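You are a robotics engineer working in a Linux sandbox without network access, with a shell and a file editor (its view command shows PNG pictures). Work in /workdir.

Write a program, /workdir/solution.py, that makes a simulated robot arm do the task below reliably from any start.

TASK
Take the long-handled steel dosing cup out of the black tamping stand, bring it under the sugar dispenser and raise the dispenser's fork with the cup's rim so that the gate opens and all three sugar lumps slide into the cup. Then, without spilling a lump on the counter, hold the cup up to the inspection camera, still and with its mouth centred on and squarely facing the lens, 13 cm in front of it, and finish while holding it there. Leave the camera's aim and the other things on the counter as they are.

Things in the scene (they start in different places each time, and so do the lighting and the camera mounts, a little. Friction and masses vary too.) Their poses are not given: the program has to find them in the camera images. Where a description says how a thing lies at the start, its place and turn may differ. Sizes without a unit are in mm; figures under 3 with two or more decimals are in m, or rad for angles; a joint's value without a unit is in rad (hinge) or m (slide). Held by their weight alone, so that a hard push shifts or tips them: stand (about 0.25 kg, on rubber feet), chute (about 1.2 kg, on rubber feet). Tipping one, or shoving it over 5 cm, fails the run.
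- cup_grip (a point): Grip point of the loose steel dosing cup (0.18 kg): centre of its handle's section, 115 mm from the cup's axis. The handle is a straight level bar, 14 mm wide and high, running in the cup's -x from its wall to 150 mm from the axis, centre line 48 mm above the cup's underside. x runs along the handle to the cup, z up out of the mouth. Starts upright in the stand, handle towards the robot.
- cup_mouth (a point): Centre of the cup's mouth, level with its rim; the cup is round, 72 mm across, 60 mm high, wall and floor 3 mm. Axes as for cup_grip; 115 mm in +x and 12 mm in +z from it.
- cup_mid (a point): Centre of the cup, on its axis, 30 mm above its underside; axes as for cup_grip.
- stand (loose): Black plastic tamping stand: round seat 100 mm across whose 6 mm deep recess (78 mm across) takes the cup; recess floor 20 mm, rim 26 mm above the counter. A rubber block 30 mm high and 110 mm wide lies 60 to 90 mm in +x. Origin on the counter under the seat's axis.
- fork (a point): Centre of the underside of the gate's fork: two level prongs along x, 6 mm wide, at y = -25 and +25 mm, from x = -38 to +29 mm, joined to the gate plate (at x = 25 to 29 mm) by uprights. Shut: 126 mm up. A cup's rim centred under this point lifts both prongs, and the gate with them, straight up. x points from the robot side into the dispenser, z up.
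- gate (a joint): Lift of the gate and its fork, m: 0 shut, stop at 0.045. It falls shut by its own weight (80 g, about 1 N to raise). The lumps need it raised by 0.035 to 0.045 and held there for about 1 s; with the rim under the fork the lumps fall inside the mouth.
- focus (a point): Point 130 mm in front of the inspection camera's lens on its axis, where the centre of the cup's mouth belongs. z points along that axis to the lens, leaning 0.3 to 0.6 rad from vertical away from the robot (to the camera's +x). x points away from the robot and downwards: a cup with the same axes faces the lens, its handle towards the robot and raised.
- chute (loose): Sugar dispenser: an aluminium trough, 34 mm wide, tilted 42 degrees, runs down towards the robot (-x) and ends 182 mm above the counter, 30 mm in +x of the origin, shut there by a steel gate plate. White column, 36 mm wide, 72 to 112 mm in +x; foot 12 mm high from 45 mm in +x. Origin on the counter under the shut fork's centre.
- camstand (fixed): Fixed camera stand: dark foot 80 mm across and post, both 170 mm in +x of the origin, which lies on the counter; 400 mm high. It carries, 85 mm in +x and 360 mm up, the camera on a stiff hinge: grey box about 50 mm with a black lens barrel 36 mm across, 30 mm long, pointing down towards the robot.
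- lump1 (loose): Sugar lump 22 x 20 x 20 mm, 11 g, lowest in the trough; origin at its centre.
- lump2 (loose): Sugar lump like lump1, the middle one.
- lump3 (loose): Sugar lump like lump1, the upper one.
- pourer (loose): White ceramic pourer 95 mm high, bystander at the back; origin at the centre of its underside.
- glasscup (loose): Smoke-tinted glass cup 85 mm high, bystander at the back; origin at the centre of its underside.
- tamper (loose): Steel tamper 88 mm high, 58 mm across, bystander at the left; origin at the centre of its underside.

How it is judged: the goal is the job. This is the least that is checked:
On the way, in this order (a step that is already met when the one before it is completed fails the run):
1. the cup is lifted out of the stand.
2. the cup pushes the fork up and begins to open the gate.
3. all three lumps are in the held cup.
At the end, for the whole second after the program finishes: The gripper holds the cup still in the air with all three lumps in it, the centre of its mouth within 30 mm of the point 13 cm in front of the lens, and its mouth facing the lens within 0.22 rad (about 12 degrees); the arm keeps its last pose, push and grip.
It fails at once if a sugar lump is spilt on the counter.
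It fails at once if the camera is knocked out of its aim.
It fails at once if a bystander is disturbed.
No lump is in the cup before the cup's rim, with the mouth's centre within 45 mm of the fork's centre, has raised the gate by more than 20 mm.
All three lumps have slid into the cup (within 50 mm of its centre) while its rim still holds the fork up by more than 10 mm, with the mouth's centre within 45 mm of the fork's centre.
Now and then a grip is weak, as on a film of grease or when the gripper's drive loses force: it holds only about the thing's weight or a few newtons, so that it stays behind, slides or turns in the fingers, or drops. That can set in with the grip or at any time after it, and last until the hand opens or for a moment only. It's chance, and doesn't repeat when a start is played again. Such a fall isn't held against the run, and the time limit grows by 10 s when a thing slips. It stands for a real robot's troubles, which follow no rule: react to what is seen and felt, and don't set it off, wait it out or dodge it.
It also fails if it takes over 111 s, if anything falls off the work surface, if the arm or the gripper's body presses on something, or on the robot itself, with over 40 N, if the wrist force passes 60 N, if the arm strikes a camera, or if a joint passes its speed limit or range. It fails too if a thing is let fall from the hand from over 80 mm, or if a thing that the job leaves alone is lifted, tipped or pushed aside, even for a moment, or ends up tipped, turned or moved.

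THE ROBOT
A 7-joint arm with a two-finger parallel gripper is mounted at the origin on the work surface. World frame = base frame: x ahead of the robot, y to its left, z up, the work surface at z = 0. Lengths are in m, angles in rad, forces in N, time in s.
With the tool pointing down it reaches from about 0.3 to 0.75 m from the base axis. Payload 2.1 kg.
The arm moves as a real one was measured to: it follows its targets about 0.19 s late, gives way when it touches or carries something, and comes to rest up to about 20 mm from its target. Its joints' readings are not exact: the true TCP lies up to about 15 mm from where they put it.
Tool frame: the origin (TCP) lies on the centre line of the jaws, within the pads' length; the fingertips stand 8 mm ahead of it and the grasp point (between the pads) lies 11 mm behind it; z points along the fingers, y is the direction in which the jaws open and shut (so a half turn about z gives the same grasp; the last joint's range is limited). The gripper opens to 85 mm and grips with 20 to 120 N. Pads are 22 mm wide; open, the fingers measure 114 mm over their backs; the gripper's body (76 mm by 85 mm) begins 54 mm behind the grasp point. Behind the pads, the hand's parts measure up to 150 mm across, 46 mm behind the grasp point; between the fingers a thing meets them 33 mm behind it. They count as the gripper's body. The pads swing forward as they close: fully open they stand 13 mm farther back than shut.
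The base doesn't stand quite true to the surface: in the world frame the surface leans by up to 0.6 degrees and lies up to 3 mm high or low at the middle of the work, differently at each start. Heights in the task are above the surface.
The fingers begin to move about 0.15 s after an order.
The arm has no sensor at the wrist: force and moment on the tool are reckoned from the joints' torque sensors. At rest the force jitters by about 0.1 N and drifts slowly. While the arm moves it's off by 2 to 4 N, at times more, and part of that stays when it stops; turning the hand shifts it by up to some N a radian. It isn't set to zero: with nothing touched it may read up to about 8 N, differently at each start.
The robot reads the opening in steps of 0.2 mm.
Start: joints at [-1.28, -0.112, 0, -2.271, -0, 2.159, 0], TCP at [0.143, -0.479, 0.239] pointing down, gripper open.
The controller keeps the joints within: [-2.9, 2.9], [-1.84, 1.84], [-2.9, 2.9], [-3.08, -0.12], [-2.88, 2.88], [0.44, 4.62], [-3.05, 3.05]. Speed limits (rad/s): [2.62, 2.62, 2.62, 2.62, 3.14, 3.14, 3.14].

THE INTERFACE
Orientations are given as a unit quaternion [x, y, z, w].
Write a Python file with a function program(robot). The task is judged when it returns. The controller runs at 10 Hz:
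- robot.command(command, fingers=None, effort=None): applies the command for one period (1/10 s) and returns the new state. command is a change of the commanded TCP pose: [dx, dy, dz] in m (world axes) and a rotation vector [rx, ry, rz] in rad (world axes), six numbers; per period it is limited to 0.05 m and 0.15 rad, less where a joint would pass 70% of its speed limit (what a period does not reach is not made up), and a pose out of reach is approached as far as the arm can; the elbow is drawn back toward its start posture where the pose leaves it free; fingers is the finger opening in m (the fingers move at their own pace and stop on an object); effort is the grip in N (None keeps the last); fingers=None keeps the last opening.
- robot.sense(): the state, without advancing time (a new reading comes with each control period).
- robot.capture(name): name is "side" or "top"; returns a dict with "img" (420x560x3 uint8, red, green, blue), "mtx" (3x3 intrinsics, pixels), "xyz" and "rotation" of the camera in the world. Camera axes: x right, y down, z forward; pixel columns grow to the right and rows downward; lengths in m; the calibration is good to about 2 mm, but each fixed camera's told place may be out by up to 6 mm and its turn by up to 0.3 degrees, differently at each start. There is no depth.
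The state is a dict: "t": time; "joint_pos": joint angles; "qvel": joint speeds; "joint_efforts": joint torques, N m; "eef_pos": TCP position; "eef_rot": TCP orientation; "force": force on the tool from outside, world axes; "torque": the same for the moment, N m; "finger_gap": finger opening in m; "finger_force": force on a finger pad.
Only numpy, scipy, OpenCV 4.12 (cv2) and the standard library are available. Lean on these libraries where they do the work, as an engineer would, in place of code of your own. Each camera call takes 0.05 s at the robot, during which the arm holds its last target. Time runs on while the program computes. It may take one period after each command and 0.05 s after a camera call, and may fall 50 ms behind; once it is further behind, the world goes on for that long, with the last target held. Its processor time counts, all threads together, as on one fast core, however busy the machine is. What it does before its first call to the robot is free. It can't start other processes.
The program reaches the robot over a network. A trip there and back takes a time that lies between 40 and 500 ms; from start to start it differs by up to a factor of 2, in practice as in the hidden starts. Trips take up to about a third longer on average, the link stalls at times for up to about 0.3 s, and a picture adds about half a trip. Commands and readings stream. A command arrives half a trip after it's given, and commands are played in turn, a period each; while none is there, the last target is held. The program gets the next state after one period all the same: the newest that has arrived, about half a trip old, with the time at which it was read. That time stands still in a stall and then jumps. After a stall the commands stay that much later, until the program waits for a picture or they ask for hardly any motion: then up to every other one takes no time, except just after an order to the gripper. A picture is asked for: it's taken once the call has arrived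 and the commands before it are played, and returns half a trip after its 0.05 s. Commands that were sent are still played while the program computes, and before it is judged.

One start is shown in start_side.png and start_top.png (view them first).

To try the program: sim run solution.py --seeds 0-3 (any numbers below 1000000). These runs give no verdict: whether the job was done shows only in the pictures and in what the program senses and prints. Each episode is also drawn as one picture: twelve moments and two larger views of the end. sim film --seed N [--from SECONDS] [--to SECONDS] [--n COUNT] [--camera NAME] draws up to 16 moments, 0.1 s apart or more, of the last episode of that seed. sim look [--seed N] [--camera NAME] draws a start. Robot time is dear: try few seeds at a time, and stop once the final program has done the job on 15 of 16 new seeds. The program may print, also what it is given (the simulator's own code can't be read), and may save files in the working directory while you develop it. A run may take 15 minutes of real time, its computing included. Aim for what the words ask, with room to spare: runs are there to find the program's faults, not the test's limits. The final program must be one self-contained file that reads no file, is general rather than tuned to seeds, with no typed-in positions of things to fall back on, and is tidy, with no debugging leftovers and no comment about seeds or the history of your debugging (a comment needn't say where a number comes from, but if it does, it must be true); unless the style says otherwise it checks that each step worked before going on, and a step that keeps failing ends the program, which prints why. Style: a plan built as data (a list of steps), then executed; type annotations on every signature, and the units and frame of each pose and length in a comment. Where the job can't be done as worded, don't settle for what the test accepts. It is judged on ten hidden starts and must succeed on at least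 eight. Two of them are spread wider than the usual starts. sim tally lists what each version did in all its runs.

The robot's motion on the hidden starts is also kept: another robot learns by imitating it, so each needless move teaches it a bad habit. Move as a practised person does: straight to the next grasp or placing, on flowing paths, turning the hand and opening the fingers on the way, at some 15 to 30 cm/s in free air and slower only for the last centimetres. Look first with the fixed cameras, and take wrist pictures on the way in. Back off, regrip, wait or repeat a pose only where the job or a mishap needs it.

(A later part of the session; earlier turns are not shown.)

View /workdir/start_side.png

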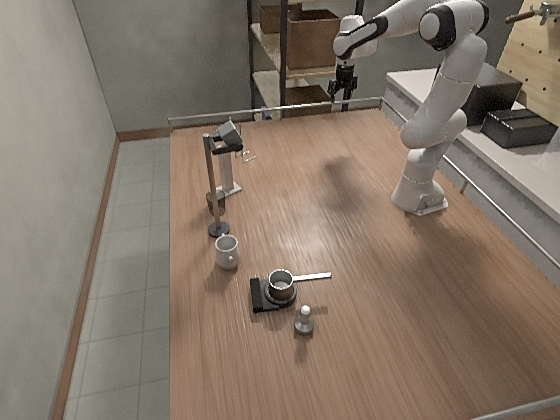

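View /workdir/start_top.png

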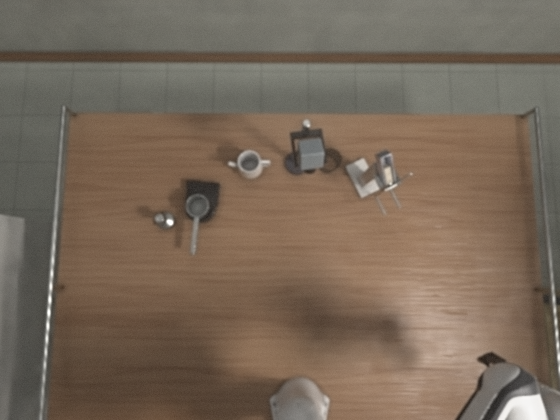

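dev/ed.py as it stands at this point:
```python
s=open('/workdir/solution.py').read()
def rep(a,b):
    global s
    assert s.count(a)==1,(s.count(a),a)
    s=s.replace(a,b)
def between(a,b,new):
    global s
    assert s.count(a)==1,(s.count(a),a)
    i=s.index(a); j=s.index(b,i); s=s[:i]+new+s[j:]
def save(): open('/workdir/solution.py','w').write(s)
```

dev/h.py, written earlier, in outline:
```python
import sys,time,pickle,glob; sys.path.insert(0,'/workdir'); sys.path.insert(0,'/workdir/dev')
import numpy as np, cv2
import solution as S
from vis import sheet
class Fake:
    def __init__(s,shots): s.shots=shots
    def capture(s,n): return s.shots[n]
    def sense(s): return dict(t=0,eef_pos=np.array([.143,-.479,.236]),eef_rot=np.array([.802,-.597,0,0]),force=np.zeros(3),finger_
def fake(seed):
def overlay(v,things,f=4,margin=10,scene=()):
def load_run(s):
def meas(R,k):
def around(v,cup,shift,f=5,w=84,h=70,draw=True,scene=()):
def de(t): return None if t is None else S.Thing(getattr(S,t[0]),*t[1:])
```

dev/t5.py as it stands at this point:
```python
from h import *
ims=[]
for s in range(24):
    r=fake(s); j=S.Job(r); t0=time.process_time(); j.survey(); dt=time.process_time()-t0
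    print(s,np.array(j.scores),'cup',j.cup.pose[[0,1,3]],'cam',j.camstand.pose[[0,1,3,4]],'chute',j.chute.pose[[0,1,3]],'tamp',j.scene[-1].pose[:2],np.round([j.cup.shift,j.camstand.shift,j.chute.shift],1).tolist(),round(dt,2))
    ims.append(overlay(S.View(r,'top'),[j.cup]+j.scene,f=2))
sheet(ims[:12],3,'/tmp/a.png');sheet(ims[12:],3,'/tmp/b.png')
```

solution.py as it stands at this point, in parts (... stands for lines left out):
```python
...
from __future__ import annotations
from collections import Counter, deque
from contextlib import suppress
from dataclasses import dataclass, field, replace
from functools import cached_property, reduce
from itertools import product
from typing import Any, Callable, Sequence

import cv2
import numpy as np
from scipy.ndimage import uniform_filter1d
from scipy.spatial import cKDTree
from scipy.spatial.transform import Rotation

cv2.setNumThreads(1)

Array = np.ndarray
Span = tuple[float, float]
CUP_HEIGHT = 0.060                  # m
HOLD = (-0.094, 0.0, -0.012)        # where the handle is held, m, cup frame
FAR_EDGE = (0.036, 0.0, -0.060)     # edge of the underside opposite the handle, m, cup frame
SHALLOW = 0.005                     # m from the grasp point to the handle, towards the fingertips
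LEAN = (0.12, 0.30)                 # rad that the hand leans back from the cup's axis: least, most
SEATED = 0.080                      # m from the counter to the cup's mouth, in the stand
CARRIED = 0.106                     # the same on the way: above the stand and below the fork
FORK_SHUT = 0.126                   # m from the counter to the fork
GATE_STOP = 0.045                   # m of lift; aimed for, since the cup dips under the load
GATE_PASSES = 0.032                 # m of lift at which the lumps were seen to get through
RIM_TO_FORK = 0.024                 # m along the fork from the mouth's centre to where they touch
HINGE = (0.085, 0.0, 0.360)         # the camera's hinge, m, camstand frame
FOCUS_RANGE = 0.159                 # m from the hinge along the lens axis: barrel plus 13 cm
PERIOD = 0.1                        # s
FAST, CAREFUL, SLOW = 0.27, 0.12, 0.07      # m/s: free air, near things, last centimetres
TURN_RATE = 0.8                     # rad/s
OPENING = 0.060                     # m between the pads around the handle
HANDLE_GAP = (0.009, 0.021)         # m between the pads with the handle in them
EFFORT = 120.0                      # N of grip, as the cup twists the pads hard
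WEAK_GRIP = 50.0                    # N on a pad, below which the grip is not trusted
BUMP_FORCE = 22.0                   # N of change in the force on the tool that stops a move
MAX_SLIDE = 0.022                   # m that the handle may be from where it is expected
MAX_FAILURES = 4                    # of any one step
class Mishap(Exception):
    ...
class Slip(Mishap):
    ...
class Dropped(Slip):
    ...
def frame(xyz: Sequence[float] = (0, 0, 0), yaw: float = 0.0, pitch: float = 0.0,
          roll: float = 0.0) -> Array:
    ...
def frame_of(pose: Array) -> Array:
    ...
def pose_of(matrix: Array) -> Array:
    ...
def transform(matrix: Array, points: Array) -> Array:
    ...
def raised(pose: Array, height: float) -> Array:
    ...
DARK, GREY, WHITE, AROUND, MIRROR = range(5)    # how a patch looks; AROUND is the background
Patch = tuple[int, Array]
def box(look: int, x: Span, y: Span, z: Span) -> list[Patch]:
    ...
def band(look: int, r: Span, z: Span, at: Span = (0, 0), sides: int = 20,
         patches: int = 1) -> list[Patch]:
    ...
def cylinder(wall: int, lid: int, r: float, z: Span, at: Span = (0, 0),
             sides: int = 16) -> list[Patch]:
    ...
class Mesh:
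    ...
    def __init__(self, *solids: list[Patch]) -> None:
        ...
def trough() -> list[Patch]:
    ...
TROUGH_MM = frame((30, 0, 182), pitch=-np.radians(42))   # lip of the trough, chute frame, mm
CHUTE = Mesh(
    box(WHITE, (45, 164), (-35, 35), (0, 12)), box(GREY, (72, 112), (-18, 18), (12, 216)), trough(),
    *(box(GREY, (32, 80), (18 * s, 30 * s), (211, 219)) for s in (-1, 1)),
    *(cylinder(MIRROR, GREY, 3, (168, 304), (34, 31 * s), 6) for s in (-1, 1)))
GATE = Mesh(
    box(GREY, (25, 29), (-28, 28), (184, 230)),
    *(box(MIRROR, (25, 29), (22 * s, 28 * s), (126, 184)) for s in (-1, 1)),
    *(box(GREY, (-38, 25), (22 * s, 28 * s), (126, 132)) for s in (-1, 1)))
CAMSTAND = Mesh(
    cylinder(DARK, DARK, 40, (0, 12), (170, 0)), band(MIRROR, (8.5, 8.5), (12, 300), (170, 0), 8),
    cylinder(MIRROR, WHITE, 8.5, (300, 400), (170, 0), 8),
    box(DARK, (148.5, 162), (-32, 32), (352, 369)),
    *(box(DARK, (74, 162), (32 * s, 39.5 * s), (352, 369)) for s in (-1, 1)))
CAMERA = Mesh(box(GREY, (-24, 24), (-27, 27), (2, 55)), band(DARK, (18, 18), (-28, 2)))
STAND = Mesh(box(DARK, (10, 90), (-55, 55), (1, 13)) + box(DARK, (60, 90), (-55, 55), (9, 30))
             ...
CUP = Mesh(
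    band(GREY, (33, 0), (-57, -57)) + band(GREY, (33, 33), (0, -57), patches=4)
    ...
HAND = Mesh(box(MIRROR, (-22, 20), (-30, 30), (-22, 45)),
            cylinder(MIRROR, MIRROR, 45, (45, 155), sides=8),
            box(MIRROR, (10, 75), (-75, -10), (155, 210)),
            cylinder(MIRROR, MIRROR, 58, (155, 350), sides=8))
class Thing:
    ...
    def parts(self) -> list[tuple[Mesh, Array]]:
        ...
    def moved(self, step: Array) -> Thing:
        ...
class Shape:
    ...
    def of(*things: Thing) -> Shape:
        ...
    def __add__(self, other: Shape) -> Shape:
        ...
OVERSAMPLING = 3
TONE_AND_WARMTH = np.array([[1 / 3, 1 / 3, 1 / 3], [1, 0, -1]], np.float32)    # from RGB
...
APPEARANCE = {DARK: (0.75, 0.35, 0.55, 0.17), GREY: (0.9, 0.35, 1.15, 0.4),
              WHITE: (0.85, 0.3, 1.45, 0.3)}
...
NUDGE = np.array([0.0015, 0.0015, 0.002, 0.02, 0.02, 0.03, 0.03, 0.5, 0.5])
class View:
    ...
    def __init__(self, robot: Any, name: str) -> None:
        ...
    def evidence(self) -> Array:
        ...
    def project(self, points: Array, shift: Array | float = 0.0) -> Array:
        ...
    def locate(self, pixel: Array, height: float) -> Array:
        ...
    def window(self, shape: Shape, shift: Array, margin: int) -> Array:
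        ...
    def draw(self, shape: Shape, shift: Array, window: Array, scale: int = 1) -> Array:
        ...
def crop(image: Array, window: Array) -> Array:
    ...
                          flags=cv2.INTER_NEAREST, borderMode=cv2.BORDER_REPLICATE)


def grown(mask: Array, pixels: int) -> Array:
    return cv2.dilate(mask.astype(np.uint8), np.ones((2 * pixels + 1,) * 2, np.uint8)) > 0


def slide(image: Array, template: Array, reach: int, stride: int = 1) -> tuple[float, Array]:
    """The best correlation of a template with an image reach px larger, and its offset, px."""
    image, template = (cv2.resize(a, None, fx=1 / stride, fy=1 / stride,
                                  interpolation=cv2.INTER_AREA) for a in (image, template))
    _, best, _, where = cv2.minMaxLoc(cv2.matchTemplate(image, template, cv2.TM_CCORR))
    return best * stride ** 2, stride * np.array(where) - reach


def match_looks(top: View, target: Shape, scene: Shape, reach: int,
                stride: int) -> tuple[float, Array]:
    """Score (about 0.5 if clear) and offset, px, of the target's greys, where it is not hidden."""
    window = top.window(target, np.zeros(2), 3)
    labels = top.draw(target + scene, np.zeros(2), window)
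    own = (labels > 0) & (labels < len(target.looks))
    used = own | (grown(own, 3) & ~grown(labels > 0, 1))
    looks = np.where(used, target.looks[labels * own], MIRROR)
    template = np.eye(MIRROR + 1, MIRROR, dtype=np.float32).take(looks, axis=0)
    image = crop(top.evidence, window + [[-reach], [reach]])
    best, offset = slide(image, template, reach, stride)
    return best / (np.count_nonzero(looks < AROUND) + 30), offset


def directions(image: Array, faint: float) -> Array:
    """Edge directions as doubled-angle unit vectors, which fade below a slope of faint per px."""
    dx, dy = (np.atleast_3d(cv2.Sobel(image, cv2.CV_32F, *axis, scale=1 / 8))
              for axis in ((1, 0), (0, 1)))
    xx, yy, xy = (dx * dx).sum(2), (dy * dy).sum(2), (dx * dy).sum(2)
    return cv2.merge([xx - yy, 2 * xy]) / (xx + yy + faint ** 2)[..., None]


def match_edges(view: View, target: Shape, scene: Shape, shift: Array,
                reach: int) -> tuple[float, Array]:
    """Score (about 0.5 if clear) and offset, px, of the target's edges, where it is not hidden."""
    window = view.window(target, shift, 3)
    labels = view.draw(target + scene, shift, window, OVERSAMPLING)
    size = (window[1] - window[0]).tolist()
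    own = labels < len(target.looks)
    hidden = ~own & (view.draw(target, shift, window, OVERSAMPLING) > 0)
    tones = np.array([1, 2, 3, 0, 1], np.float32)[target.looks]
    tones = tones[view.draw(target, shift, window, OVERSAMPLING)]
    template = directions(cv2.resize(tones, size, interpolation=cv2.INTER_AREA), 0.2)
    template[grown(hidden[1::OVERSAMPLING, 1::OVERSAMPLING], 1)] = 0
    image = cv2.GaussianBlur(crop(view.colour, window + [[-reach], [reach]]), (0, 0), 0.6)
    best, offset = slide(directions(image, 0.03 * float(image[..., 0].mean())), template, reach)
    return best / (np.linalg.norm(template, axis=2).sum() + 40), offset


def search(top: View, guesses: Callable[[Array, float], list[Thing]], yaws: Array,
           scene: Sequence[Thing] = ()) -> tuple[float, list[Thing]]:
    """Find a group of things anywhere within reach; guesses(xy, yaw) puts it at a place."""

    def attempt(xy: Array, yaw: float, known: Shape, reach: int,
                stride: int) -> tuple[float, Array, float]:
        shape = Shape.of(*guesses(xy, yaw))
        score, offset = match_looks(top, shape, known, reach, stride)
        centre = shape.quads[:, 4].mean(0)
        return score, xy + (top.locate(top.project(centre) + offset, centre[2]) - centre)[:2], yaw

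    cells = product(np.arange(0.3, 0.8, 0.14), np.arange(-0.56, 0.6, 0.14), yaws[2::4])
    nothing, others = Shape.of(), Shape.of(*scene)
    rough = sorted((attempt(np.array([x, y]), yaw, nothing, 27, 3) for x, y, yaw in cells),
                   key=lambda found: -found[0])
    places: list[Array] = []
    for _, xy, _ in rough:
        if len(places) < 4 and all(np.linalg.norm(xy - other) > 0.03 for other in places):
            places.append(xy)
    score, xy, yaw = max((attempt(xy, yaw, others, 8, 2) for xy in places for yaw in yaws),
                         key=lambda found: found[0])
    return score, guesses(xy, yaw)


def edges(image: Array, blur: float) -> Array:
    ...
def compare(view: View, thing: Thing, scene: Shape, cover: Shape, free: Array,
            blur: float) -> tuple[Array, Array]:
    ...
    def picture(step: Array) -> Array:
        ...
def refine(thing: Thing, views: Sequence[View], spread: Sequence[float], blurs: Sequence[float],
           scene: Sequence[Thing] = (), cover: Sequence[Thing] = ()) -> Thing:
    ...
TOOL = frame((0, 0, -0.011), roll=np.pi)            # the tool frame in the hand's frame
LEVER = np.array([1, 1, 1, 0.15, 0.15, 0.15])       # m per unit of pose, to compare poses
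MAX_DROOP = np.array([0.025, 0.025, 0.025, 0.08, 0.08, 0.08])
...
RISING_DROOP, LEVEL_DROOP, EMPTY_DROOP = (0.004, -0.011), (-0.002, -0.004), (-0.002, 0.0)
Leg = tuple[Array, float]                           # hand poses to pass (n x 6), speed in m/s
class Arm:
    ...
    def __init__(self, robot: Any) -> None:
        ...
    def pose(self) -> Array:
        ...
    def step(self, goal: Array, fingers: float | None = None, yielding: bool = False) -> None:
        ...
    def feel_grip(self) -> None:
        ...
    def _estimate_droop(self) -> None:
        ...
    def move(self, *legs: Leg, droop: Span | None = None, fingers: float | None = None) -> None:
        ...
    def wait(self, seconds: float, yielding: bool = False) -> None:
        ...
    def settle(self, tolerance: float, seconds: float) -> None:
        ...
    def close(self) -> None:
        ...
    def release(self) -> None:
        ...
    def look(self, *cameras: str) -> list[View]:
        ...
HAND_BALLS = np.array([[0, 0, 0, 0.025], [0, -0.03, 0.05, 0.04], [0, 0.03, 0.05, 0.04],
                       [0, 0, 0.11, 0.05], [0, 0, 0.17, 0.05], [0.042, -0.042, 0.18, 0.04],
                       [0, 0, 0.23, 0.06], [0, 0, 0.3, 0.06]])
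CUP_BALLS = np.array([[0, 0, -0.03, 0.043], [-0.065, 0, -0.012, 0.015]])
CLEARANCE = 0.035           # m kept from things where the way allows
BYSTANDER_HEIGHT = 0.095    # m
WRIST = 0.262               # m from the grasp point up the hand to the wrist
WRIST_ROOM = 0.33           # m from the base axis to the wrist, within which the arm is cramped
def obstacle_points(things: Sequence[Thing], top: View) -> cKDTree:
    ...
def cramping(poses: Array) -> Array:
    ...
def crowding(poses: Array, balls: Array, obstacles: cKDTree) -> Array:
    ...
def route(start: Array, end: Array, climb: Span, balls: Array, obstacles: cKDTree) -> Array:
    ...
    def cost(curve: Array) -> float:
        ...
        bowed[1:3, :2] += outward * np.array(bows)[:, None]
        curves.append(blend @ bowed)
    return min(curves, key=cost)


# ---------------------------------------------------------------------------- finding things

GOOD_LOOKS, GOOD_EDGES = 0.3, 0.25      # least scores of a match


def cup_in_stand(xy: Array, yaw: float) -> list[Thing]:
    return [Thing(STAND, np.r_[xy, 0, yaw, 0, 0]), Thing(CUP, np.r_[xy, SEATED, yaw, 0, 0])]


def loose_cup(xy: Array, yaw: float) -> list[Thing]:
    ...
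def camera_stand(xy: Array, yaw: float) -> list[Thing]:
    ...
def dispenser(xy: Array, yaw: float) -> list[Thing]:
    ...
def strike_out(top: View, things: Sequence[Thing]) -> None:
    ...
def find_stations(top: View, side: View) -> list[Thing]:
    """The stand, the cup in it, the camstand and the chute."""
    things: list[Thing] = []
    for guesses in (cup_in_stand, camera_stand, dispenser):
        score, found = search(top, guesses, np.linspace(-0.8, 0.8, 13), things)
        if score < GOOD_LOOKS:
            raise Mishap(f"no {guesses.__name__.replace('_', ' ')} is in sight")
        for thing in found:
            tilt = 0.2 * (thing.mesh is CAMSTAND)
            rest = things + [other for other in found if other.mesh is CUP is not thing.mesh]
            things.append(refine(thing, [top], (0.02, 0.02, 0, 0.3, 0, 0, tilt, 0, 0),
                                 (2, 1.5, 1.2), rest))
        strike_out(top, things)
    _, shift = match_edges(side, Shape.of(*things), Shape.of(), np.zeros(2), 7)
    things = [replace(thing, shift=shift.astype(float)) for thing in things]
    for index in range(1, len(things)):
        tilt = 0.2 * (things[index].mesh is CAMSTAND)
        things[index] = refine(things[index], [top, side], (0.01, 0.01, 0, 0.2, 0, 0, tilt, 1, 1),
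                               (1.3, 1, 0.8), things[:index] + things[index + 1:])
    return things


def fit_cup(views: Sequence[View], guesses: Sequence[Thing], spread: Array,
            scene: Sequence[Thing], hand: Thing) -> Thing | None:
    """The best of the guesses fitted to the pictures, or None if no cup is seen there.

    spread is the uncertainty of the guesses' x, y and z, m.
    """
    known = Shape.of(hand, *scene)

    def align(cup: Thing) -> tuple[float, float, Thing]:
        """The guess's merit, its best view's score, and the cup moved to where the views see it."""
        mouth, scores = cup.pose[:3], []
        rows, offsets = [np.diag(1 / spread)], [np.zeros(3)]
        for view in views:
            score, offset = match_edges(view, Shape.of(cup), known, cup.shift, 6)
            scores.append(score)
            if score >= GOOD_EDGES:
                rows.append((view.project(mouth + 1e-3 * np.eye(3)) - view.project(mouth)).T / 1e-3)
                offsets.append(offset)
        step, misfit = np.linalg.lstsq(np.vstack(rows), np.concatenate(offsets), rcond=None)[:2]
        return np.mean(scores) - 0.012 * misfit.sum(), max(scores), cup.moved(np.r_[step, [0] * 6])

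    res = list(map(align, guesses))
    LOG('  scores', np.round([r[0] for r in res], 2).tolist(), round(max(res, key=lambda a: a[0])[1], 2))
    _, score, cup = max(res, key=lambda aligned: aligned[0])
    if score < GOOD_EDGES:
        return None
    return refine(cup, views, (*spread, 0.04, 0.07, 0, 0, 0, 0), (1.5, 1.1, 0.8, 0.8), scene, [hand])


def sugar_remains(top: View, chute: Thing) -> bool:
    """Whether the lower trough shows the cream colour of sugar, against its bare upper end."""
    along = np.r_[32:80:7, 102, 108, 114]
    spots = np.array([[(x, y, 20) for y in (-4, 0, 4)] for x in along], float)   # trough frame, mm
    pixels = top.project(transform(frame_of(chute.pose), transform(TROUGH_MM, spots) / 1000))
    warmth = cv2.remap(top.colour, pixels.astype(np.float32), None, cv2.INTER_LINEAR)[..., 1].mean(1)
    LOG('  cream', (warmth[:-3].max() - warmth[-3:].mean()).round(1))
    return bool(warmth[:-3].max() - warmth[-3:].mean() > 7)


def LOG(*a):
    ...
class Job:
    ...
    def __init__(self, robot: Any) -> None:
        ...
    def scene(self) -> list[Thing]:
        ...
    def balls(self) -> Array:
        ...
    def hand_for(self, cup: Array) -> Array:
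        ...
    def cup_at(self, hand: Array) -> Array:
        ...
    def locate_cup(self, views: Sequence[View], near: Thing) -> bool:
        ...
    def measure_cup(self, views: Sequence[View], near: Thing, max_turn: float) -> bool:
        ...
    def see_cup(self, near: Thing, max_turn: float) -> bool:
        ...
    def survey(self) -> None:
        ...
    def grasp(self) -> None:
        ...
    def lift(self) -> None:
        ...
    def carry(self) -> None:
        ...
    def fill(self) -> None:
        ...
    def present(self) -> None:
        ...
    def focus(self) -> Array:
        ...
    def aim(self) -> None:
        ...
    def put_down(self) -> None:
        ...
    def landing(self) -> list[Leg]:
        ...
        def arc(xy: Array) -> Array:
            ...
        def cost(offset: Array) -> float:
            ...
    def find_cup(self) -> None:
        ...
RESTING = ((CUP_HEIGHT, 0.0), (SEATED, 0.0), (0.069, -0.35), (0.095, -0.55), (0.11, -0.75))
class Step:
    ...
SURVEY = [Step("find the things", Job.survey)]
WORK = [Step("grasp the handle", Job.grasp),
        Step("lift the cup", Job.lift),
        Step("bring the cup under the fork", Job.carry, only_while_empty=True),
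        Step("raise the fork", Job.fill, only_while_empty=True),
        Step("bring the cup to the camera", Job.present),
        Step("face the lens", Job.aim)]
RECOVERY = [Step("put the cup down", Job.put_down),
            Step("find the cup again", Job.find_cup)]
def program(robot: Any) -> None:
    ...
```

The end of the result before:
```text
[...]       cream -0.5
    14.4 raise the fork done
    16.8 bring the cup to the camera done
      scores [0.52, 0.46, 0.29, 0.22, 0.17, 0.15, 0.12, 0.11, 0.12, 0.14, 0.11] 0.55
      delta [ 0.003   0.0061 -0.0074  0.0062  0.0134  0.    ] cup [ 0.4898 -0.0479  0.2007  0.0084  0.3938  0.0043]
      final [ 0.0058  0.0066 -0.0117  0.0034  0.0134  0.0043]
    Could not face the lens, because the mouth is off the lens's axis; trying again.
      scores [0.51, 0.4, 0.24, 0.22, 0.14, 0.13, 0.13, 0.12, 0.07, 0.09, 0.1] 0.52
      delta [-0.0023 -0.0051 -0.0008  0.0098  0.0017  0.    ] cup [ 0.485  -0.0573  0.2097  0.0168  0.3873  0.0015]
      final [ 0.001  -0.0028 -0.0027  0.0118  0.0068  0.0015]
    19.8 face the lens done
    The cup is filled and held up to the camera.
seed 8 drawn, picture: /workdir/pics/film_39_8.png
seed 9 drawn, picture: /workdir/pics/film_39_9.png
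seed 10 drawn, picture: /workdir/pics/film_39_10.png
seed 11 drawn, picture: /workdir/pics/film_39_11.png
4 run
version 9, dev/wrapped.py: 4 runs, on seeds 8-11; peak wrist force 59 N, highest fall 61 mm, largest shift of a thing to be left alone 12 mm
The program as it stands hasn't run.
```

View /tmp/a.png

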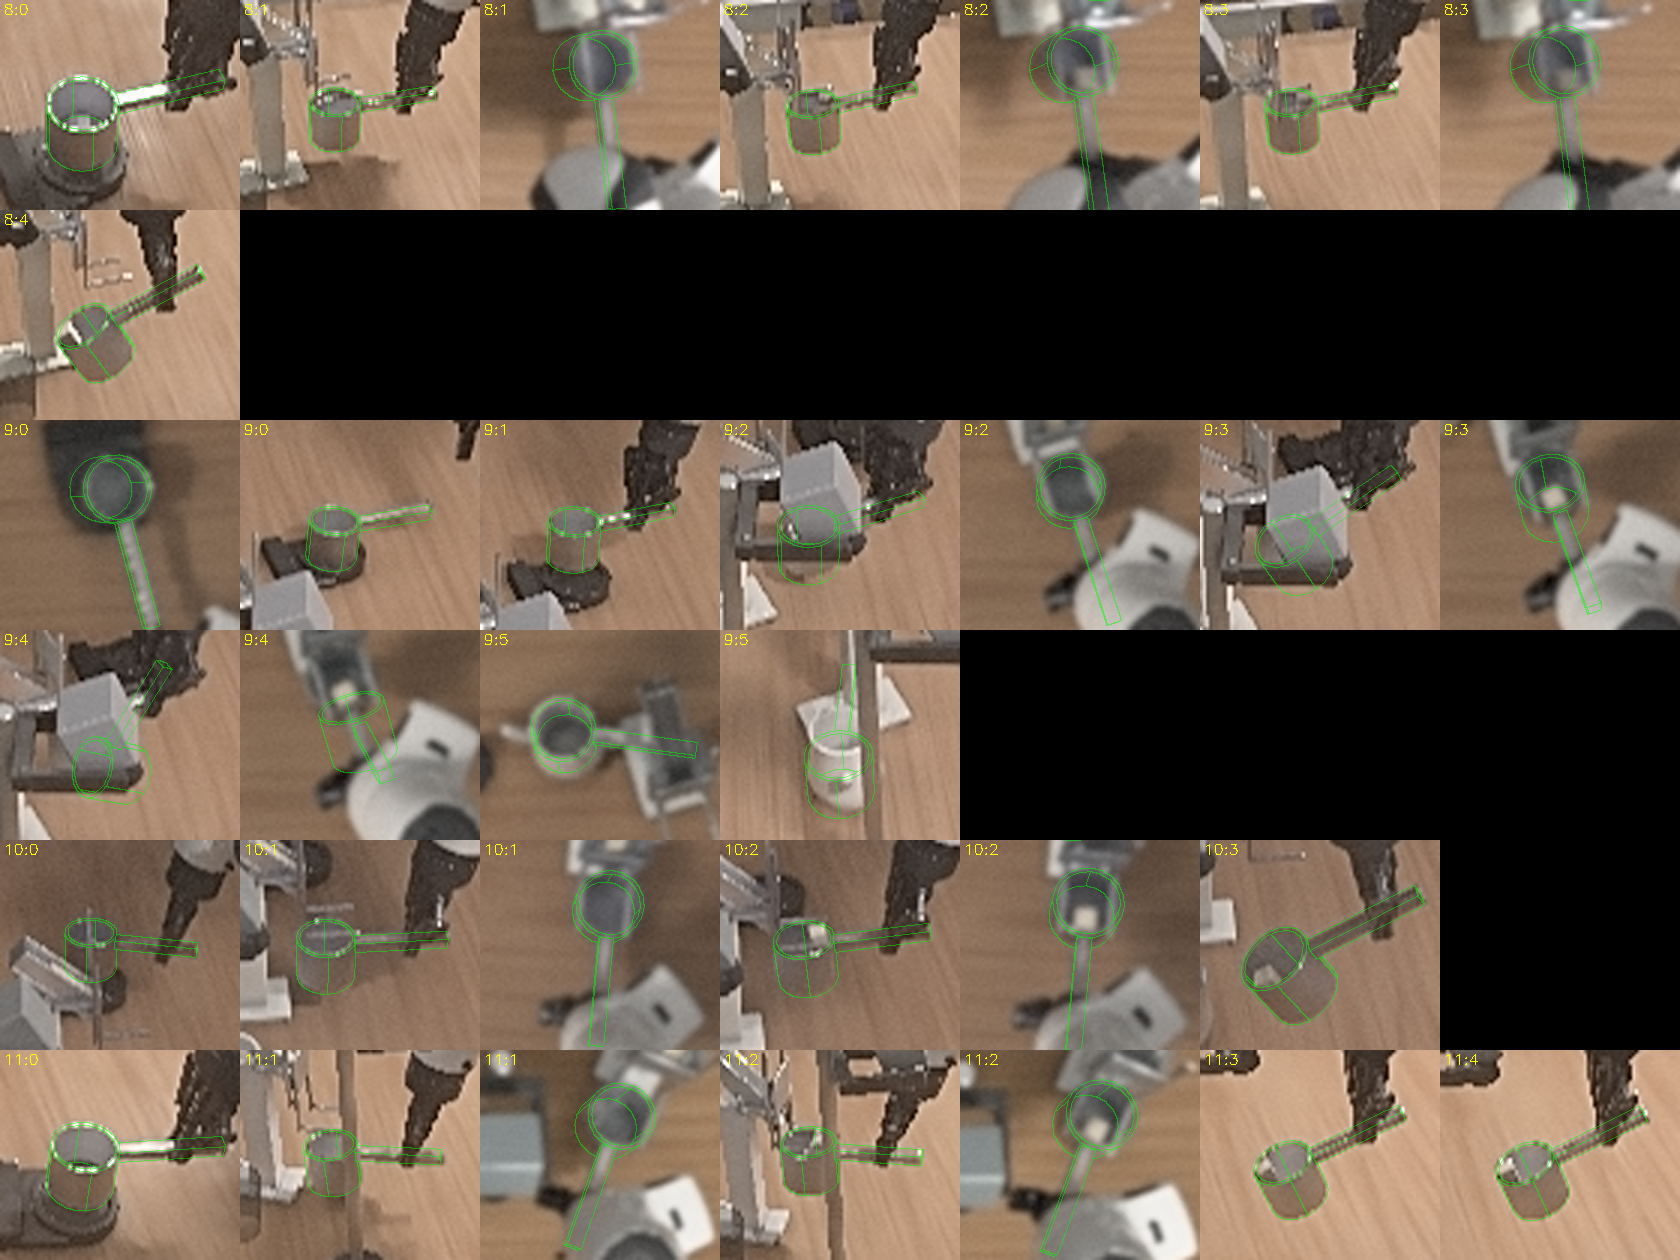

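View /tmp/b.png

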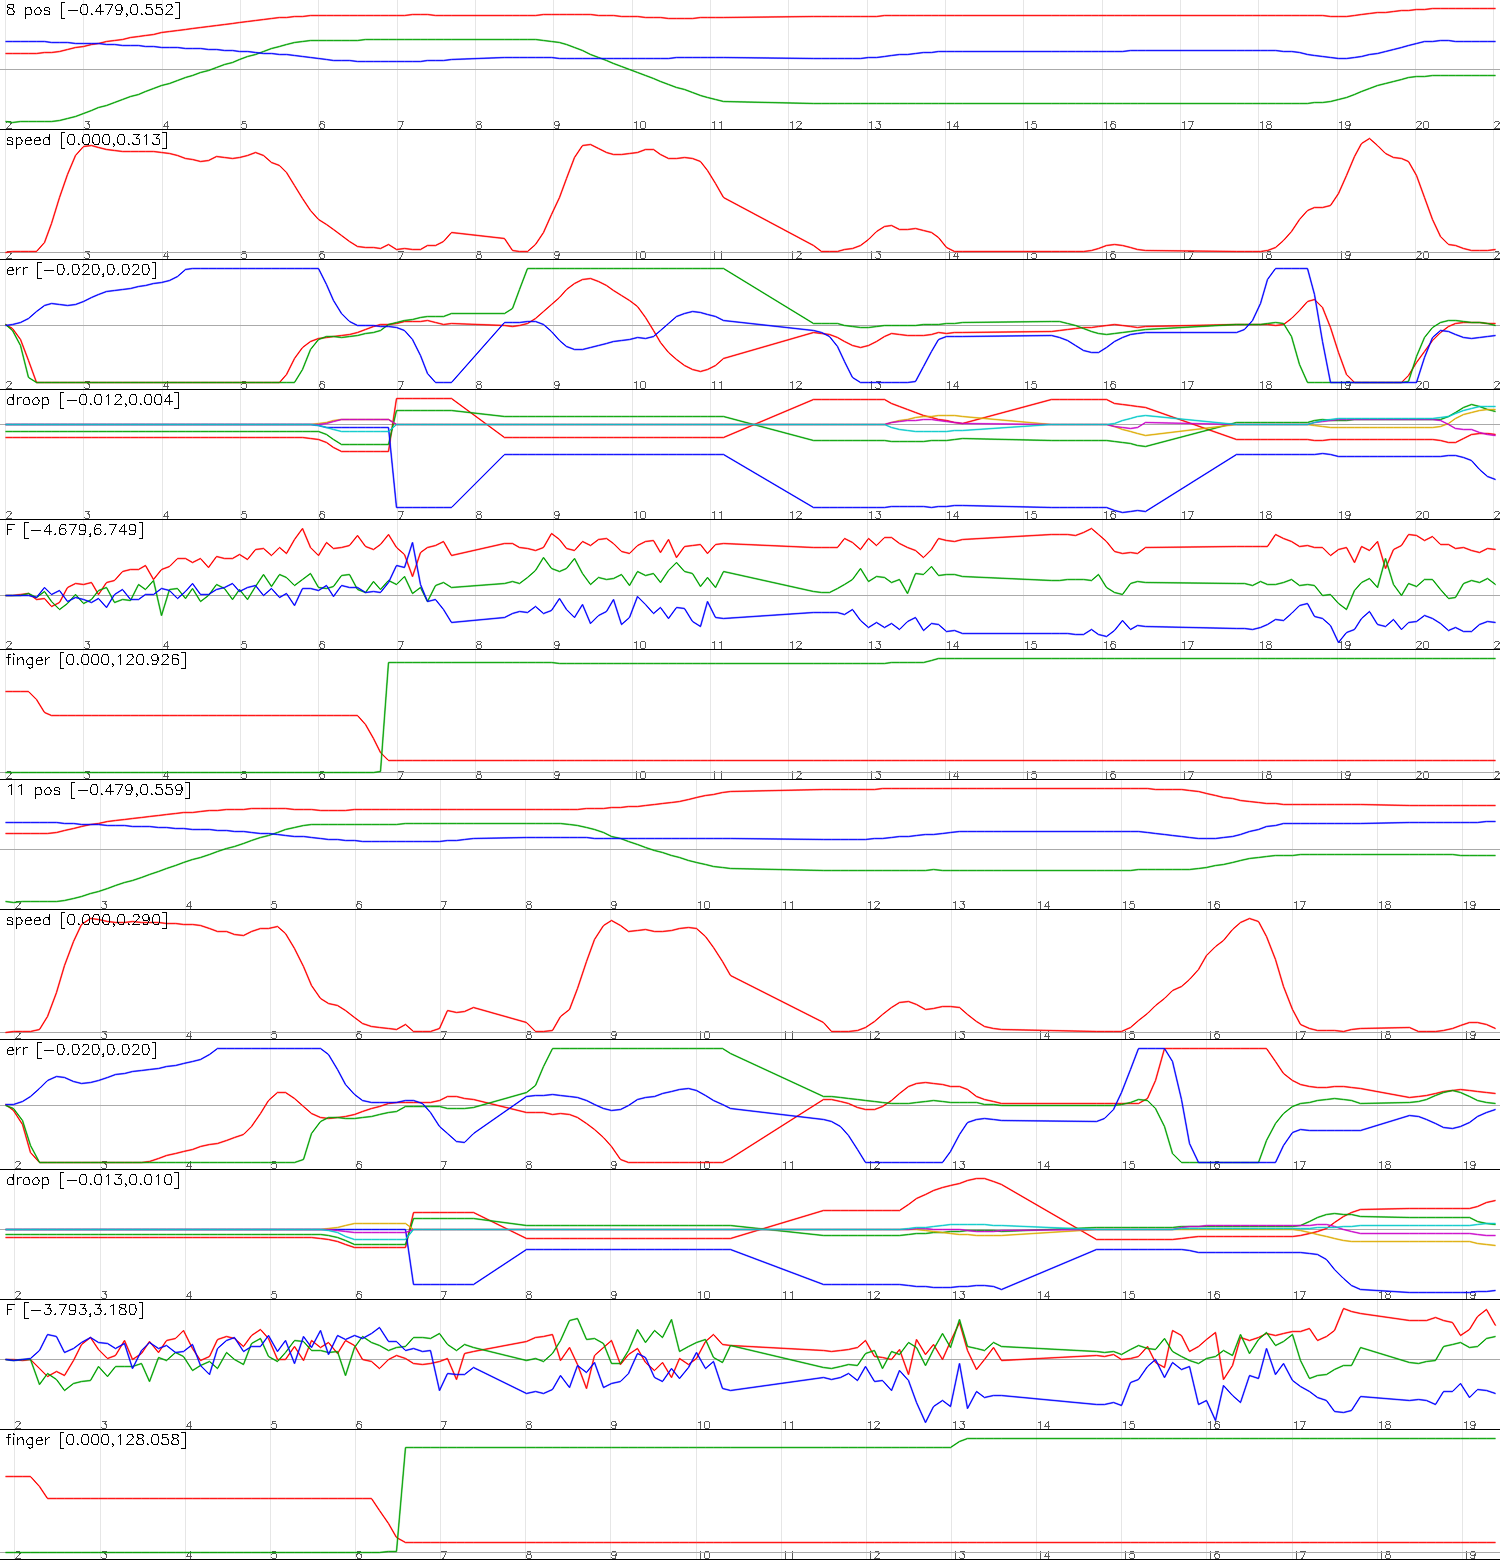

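```bash
cd /workdir; python3 - <<'E'
import sys; sys.path.insert(0,'dev')
from ed import *
between("def slide(","def match_looks(",'''def peak(scores: Array) -> tuple[float, Array]:
    """The highest value of a map, and its column and row."""
    _, best, _, where = cv2.minMaxLoc(scores)
    return best, np.array(where)


''')
rep('''    best, offset = slide(image, template, reach, stride)
    return best / (np.count_nonzero(looks < AROUND) + 30), offset
''','''    small = [cv2.resize(a, None, fx=1 / stride, fy=1 / stride, interpolation=cv2.INTER_AREA)
             for a in (image, template)]
    best, where = peak(cv2.matchTemplate(*small, cv2.TM_CCORR))
    return best * stride ** 2 / (np.count_nonzero(looks < AROUND) + 30), stride * where - reach
''')
between("def match_edges(","def search(",'''def match_edges(view: View, target: Shape, scene: Shape, shift: Array,
                reach: int) -> tuple[Array, float]:
    """How much of the target's outline fits at each offset within reach px, and how much is seen."""
    window = view.window(target, shift, 3)
    alone = view.draw(target, shift, window, OVERSAMPLING)
    hidden = view.draw(target + scene, shift, window, OVERSAMPLING) >= len(target.looks)
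    tones = np.array([1, 2, 3, 0, 1], np.float32)[target.looks][alone]
    size = (window[1] - window[0]).tolist()
    template = directions(cv2.resize(tones, size, interpolation=cv2.INTER_AREA), 0.2)
    template[grown((hidden & (alone > 0))[1::OVERSAMPLING, 1::OVERSAMPLING], 1)] = 0
    image = cv2.GaussianBlur(crop(view.colour, window + [[-reach], [reach]]), (0, 0), 0.6)
    scores = cv2.matchTemplate(directions(image, 0.03 * float(image[..., 0].mean())), template,
                               cv2.TM_CCORR)
    return scores, float(np.linalg.norm(template, axis=2).sum())


''')
rep("    _, shift = match_edges(side, Shape.of(*things), Shape.of(), np.zeros(2), 7)\n",
    "    scores, _ = match_edges(side, Shape.of(*things), Shape.of(), np.zeros(2), SLIDE_REACH)\n    shift = peak(scores)[1] - SLIDE_REACH\n")
rep("GOOD_LOOKS, GOOD_EDGES = 0.3, 0.25      # least scores of a match","GOOD_LOOKS, GOOD_EDGES = 0.3, 0.24      # least scores of a match\nSLIDE_REACH = 8                         # px that a model is slid about its expected place")
between("def fit_cup(","def sugar_remains",'''def fit_cup(views: Sequence[View], guesses: Sequence[Thing], spread: Array,
            scene: Sequence[Thing], hand: Thing) -> Thing | None:
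    """The best of the guesses fitted to the pictures, or None if no cup is seen there.

    The first guess is the likeliest; spread is the uncertainty of each one's x, y and z, m.
    """
    known = Shape.of(hand, *scene)
    grid = np.mgrid[-2.4:2.4:25j, -2.4:2.4:25j, -2.4:2.4:9j].reshape(3, -1).T   # in spreads

    def align(cup: Thing) -> tuple[float, Thing]:
        """The score at the place on which the views agree best, and the cup moved there."""
        agreement, outline = np.zeros(len(grid)), 60.0
        for view in views:
            scores, seen = match_edges(view, Shape.of(cup), known, cup.shift, SLIDE_REACH)
            offsets = view.project(cup.pose[:3] + grid * spread) - view.project(cup.pose[:3])
            agreement += map_coordinates(scores, offsets.T[::-1] + SLIDE_REACH, order=1)
            outline += seen
        merit = agreement / outline - 0.012 * (grid ** 2).sum(1)
        return merit.max(), cup.moved(np.r_[grid[merit.argmax()] * spread, np.zeros(6)])

    merits, cups = zip(*map(align, guesses))
    best = int(np.argmax(merits + 0.03 * np.eye(len(merits))[0]))
    LOG('  scores', np.round(merits, 2).tolist())
    if merits[best] < GOOD_EDGES:
        return None
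    return refine(cups[best], views, (*spread, 0.04, 0.07, 0, 0, 0, 0), (1.5, 1.1, 0.8, 0.8),
                  scene, [hand])


''')
rep("import uniform_filter1d","import map_coordinates, uniform_filter1d")
save()
E
cat > dev/t16.py <<'E'
from h import *
for s in sys.argv[1:]:
    R=load_run(s)
    for k in range(len(R['meas'])):
        views,g,sp,scene,hand,cup=meas(R,k)
        if len(g)==5: sp=np.array([.01,.01,.002])
        print(s,k,[v.is_side for v in views],end=''); t=time.process_time(); c=S.fit_cup(views,g,sp,scene,hand); print('       vs guess',c and (c.pose-g[0].pose)[:5],'vs old',c and cup and (c.pose-cup.pose)[:5],round(time.process_time()-t,2))
E
OMP_NUM_THREADS=1 python3 dev/t16.py 4 5 6 7 8 9 10 11; python3 - <<'E'
import sys; sys.path.insert(0,'dev')
from h import *
R=load_run(9); a=[c['img'][...,::-1] for n,c,_,_ in R['shots'][-2:]]; cv2.imwrite('/tmp/a.png',cv2.resize(np.hstack(a),None,fx=1.6,fy=1.6))
E
```

View /tmp/a.png

```text
4 0 [True]  scores [0.46, 0.45, 0.33, 0.28, 0.27, 0.22, 0.13, 0.03, 0.06, 0.07]
       vs guess [0.005 0.004 0.001 0.007 0.006] vs old [ 0.     0.     0.    -0.004  0.006] 0.07
4 1 [True, False]  scores [0.46, 0.38, 0.29, 0.25, 0.19, 0.15, 0.12, 0.06, -0.0, -0.02]
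       vs guess [-0.006  0.002 -0.002 -0.009  0.02 ] vs old [-0.001 -0.    -0.    -0.004 -0.01 ] 0.12
4 2 [True, False]  scores [0.45, 0.45, 0.3, 0.25, 0.24, 0.17, 0.12, 0.06, -0.03, 0.02]
       vs guess [ 0.003 -0.002 -0.006 -0.032  0.045] vs old [ 0.    -0.    -0.    -0.011  0.003] 0.13
4 3 [True, False]  scores [0.48, 0.42, 0.32, 0.3, 0.25, 0.17, 0.09, 0.04, -0.0, 0.01]
       vs guess [-0.001 -0.001  0.002  0.013 -0.01 ] vs old [-0.     0.     0.    -0.004 -0.006] 0.13
4 4 [False, True]  scores [0.37, 0.37, 0.27, 0.13, 0.11, 0.08, 0.03, 0.03, 0.04, 0.03]
       vs guess [ 0.003  0.009 -0.004 -0.006  0.037] vs old [-0.     0.    -0.    -0.015 -0.002] 0.1
5 0 [True]  scores [0.45, 0.38, 0.27, 0.2, 0.21, 0.16, 0.13, 0.01, -0.03, -0.02]
       vs guess [ 0.005  0.002 -0.003  0.034  0.047] vs old [ 0.     0.003  0.002 -0.003 -0.012] 0.05
5 1 [True, False]  scores [0.52, 0.37, 0.31, 0.27, 0.17, 0.16, 0.04, 0.03, 0.02, -0.04]
       vs guess [-0.001 -0.005  0.006 -0.05  -0.099] vs old [ 0.     0.     0.001  0.002 -0.002] 0.12
5 2 [True, False]  scores [0.44, 0.43, 0.26, 0.16, 0.14, 0.1, 0.08, 0.03, 0.03, 0.0]
       vs guess [ 0.003  0.001 -0.01   0.003  0.057] vs old [-0.     0.     0.     0.004 -0.006] 0.13
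5 3 [True, False]  scores [0.53, 0.4, 0.27, 0.19, 0.17, 0.14, 0.07, 0.03, 0.03, -0.01]
       vs guess [-0.001  0.001 -0.001  0.016  0.022] vs old [-0.    -0.     0.     0.004 -0.011] 0.12
5 4 [False, True]  scores [0.49, 0.37, 0.26, 0.17, 0.1, 0.05, 0.04, 0.04, 0.04, 0.08]
       vs guess [-0.002  0.009  0.003  0.034 -0.031] vs old [-0.    -0.    -0.    -0.005  0.005] 0.1
6 0 [True]  scores [0.13, 0.2, 0.27, 0.23, 0.17, 0.18, 0.12, 0.07, 0.02, 0.01]
       vs guess [-0.003  0.021 -0.026  0.004  0.203] vs old [-0.001 -0.01  -0.01  -0.027  0.182] 0.06
6 1 [False, True]  scores [0.52, 0.6, 0.37, 0.28, 0.21]
       vs guess [-0.001  0.011  0.018  0.059  0.027] vs old [0.    0.001 0.005 0.    0.005] 0.09
6 2 [True]  scores [0.47, 0.37, 0.2, 0.23, 0.23, 0.17, 0.08, -0.01, -0.0, 0.05]
       vs guess [ 0.007 -0.001  0.001 -0.015  0.012] vs old [ 0.     0.003  0.002 -0.005 -0.003] 0.05
6 3 [True, False]  scores [0.42, 0.25, 0.26, 0.23, 0.17, 0.16, 0.11, 0.05, -0.0, -0.01]
       vs guess [-0.004 -0.005  0.008 -0.034  0.017] vs old [ 0.    -0.    -0.001  0.002  0.014] 0.12
6 4 [True, False]  scores [0.41, 0.4, 0.24, 0.17, 0.11, 0.08, 0.07, 0.04, 0.08, 0.09]
       vs guess [ 0.004  0.003 -0.009  0.025  0.054] vs old [-0.    -0.    -0.     0.005 -0.005] 0.13
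6 5 [True, False]  scores [0.44, 0.34, 0.25, 0.19, 0.15, 0.12, 0.09, 0.06, 0.06, 0.04]
       vs guess [-0.     0.    -0.002  0.019  0.02 ] vs old [ 0.001  0.001  0.001  0.006 -0.001] 0.13
6 6 [False, True]  scores [0.39, 0.32, 0.2, 0.1, 0.11, 0.13, 0.06, 0.11, 0.1, 0.08]
       vs guess [ 0.005  0.012 -0.    -0.028 -0.007] vs old [ 0.001  0.005  0.004 -0.001  0.006] 0.08
7 0 [True]  scores [0.38, 0.38, 0.32, 0.22, 0.1, 0.04, 0.03, 0.03, 0.04, 0.06]
       vs guess [ 0.005  0.004 -0.004 -0.012  0.02 ] vs old [-0.     0.     0.    -0.005 -0.005] 0.06
7 1 [True, False]  scores [0.42, 0.35, 0.27, 0.22, 0.17, 0.14, 0.09, 0.06, -0.01, -0.04]
       vs guess [-0.002 -0.006  0.007 -0.006 -0.048] vs old [ 0.001 -0.    -0.    -0.005  0.001] 0.12
7 2 [True, False]  scores [0.42, 0.46, 0.37, 0.25, 0.21, 0.19, 0.14, 0.1, 0.04, 0.04]
       vs guess [-0.004  0.    -0.014 -0.002  0.141] vs old [ 0.     0.     0.    -0.007  0.004] 0.12
7 3 [True, False]  scores [0.43, 0.36, 0.28, 0.2, 0.15, 0.13, 0.11, 0.09, 0.05, 0.06]
       vs guess [-0.    -0.    -0.    -0.002 -0.018] vs old [-0.     0.     0.     0.004 -0.006] 0.12
7 4 [False, True]  scores [0.56, 0.45, 0.26, 0.15, 0.07, 0.09, 0.06, 0.11, 0.12, 0.1]
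       vs guess [ 0.003  0.009  0.005  0.04  -0.034] vs old [ 0.002  0.005  0.006  0.009 -0.009] 0.11
8 0 [True]  scores [0.42, 0.42, 0.33, 0.25, 0.15, 0.13, 0.12, 0.1, 0.11, 0.1, 0.12]
       vs guess [ 0.004  0.    -0.002  0.033 -0.002] vs old [ 0.     0.     0.001  0.008 -0.026] 0.07
8 1 [True, False]  scores [0.44, 0.36, 0.32, 0.27, 0.2, 0.13, 0.05, 0.01, 0.01, 0.0, 0.05]
       vs guess [-0.005  0.002  0.005  0.004 -0.036] vs old [-0.    -0.    -0.    -0.001 -0.007] 0.12
8 2 [True, False]  scores [0.49, 0.46, 0.33, 0.24, 0.19, 0.16, 0.11, 0.05, 0.1, 0.09, 0.03]
       vs guess [ 0.002 -0.004 -0.012 -0.021  0.055] vs old [ 0.    -0.    -0.    -0.005 -0.001] 0.12
8 3 [True, False]  scores [0.53, 0.4, 0.26, 0.25, 0.18, 0.15, 0.09, 0.07, 0.08, 0.09, 0.05]
       vs guess [0.001 0.001 0.002 0.001 0.005] vs old [0. 0. 0. 0. 0.] 0.12
8 4 [True]  scores [0.45, 0.37, 0.2, 0.1, 0.09, 0.08, 0.06, 0.08, 0.07, 0.04, 0.02]
       vs guess [ 0.001  0.003 -0.002  0.018  0.028] vs old [-0.     0.001  0.     0.001 -0.001] 0.06
9 0 [False, True]  scores [0.45, 0.55, 0.38, 0.28, 0.19]
       vs guess [-0.005  0.004  0.023 -0.005 -0.042] vs old [-0.    -0.    -0.    -0.001  0.006] 0.09
9 1 [True]  scores [0.37, 0.34, 0.22, 0.19, 0.19, 0.17, 0.15, 0.07, 0.06, 0.08, 0.04]
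       vs guess [ 0.004  0.004 -0.002 -0.018 -0.002] vs old [-0.    -0.    -0.    -0.002 -0.011] 0.06
9 2 [True, False]  scores [0.36, 0.32, 0.28, 0.22, 0.17, 0.14, 0.07, -0.01, -0.01, -0.03, -0.0]
       vs guess [-0.006 -0.007 -0.007 -0.01   0.04 ] vs old [ 0.001 -0.    -0.003 -0.007  0.025] 0.12
9 3 [True, False]  scores [0.31, 0.34, 0.28, 0.24, 0.17, 0.13, 0.17, 0.09, 0.06, -0.02, 0.03]
       vs guess [-0.005  0.002  0.004  0.012 -0.022] vs old [-0.011  0.     0.047  0.018 -0.471] 0.13
9 4 [True, False]  scores [0.29, 0.24, 0.17, 0.17, 0.15, 0.08, 0.06, 0.01, 0.03, 0.07, 0.11]
       vs guess [ 0.     0.003 -0.002  0.007  0.055] vs old [ 0.024  0.015  0.043 -0.015 -0.523] 0.14
9 5 [False, True]  scores [0.35, 0.36, 0.29, 0.26, 0.23]
       vs guess [ 0.004  0.002  0.004  0.078 -0.027] vs old [-0.001 -0.     0.002  0.009 -0.004] 0.1
10 0 [True]  scores [0.27, 0.2, 0.11, 0.1, 0.1, 0.13, 0.07, 0.0, 0.06, 0.1, 0.06]
       vs guess [ 0.005  0.011 -0.002  0.011  0.012] vs old [-0.     0.004  0.003 -0.006 -0.002] 0.06
10 1 [True, False]  scores [0.4, 0.31, 0.23, 0.18, 0.12, 0.07, 0.03, 0.02, 0.01, -0.03, -0.0]
       vs guess [ 0.002 -0.008  0.004 -0.019 -0.016] vs old [ 0.    -0.    -0.     0.001 -0.   ] 0.12
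10 2 [True, False]  scores [0.4, 0.41, 0.28, 0.24, 0.17, 0.14, 0.12, 0.07, -0.0, -0.0, -0.02]
       vs guess [-0.002  0.001 -0.005 -0.006  0.04 ] vs old [-0.002  0.001  0.004  0.003 -0.078] 0.12
10 3 [True]  scores [0.56, 0.43, 0.27, 0.08, 0.09, 0.07, 0.08, 0.1, 0.06, 0.03, 0.01]
       vs guess [ 0.004  0.002 -0.006 -0.009  0.016] vs old [-0.    -0.002 -0.002 -0.01   0.01 ] 0.06
11 0 [True]  scores [0.41, 0.39, 0.27, 0.16, 0.13, 0.06, 0.09, 0.1, 0.1, 0.08, 0.15]
       vs guess [ 0.003  0.     0.004  0.032 -0.018] vs old [-0.    -0.001 -0.001 -0.018  0.01 ] 0.06
11 1 [True, False]  scores [0.35, 0.33, 0.29, 0.24, 0.24, 0.15, 0.05, 0.0, 0.04, 0.1, 0.1]
       vs guess [-0.006 -0.002 -0.014 -0.046  0.091] vs old [ 0.    -0.    -0.001 -0.016  0.019] 0.12
11 2 [True, False]  scores [0.45, 0.34, 0.21, 0.18, 0.15, 0.1, 0.03, 0.1, 0.11, 0.1, 0.1]
       vs guess [-0.002 -0.    -0.005  0.009  0.018] vs old [-0.    -0.001 -0.001  0.009 -0.005] 0.13
11 3 [True]  scores [0.48, 0.42, 0.27, 0.11, 0.13, 0.13, 0.1, 0.08, 0.09, 0.09, 0.05]
       vs guess [ 0.004  0.007 -0.007  0.002  0.016] vs old [ 0.     0.001  0.001 -0.005  0.003] 0.05
11 4 [True]  scores [0.48, 0.37, 0.2, 0.11, 0.13, 0.09, 0.05, 0.03, 0.05, 0.05, 0.06]
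       vs guess [-0.003 -0.007 -0.002  0.022 -0.003] vs old [-0.001 -0.002 -0.001  0.012 -0.005] 0.06
```

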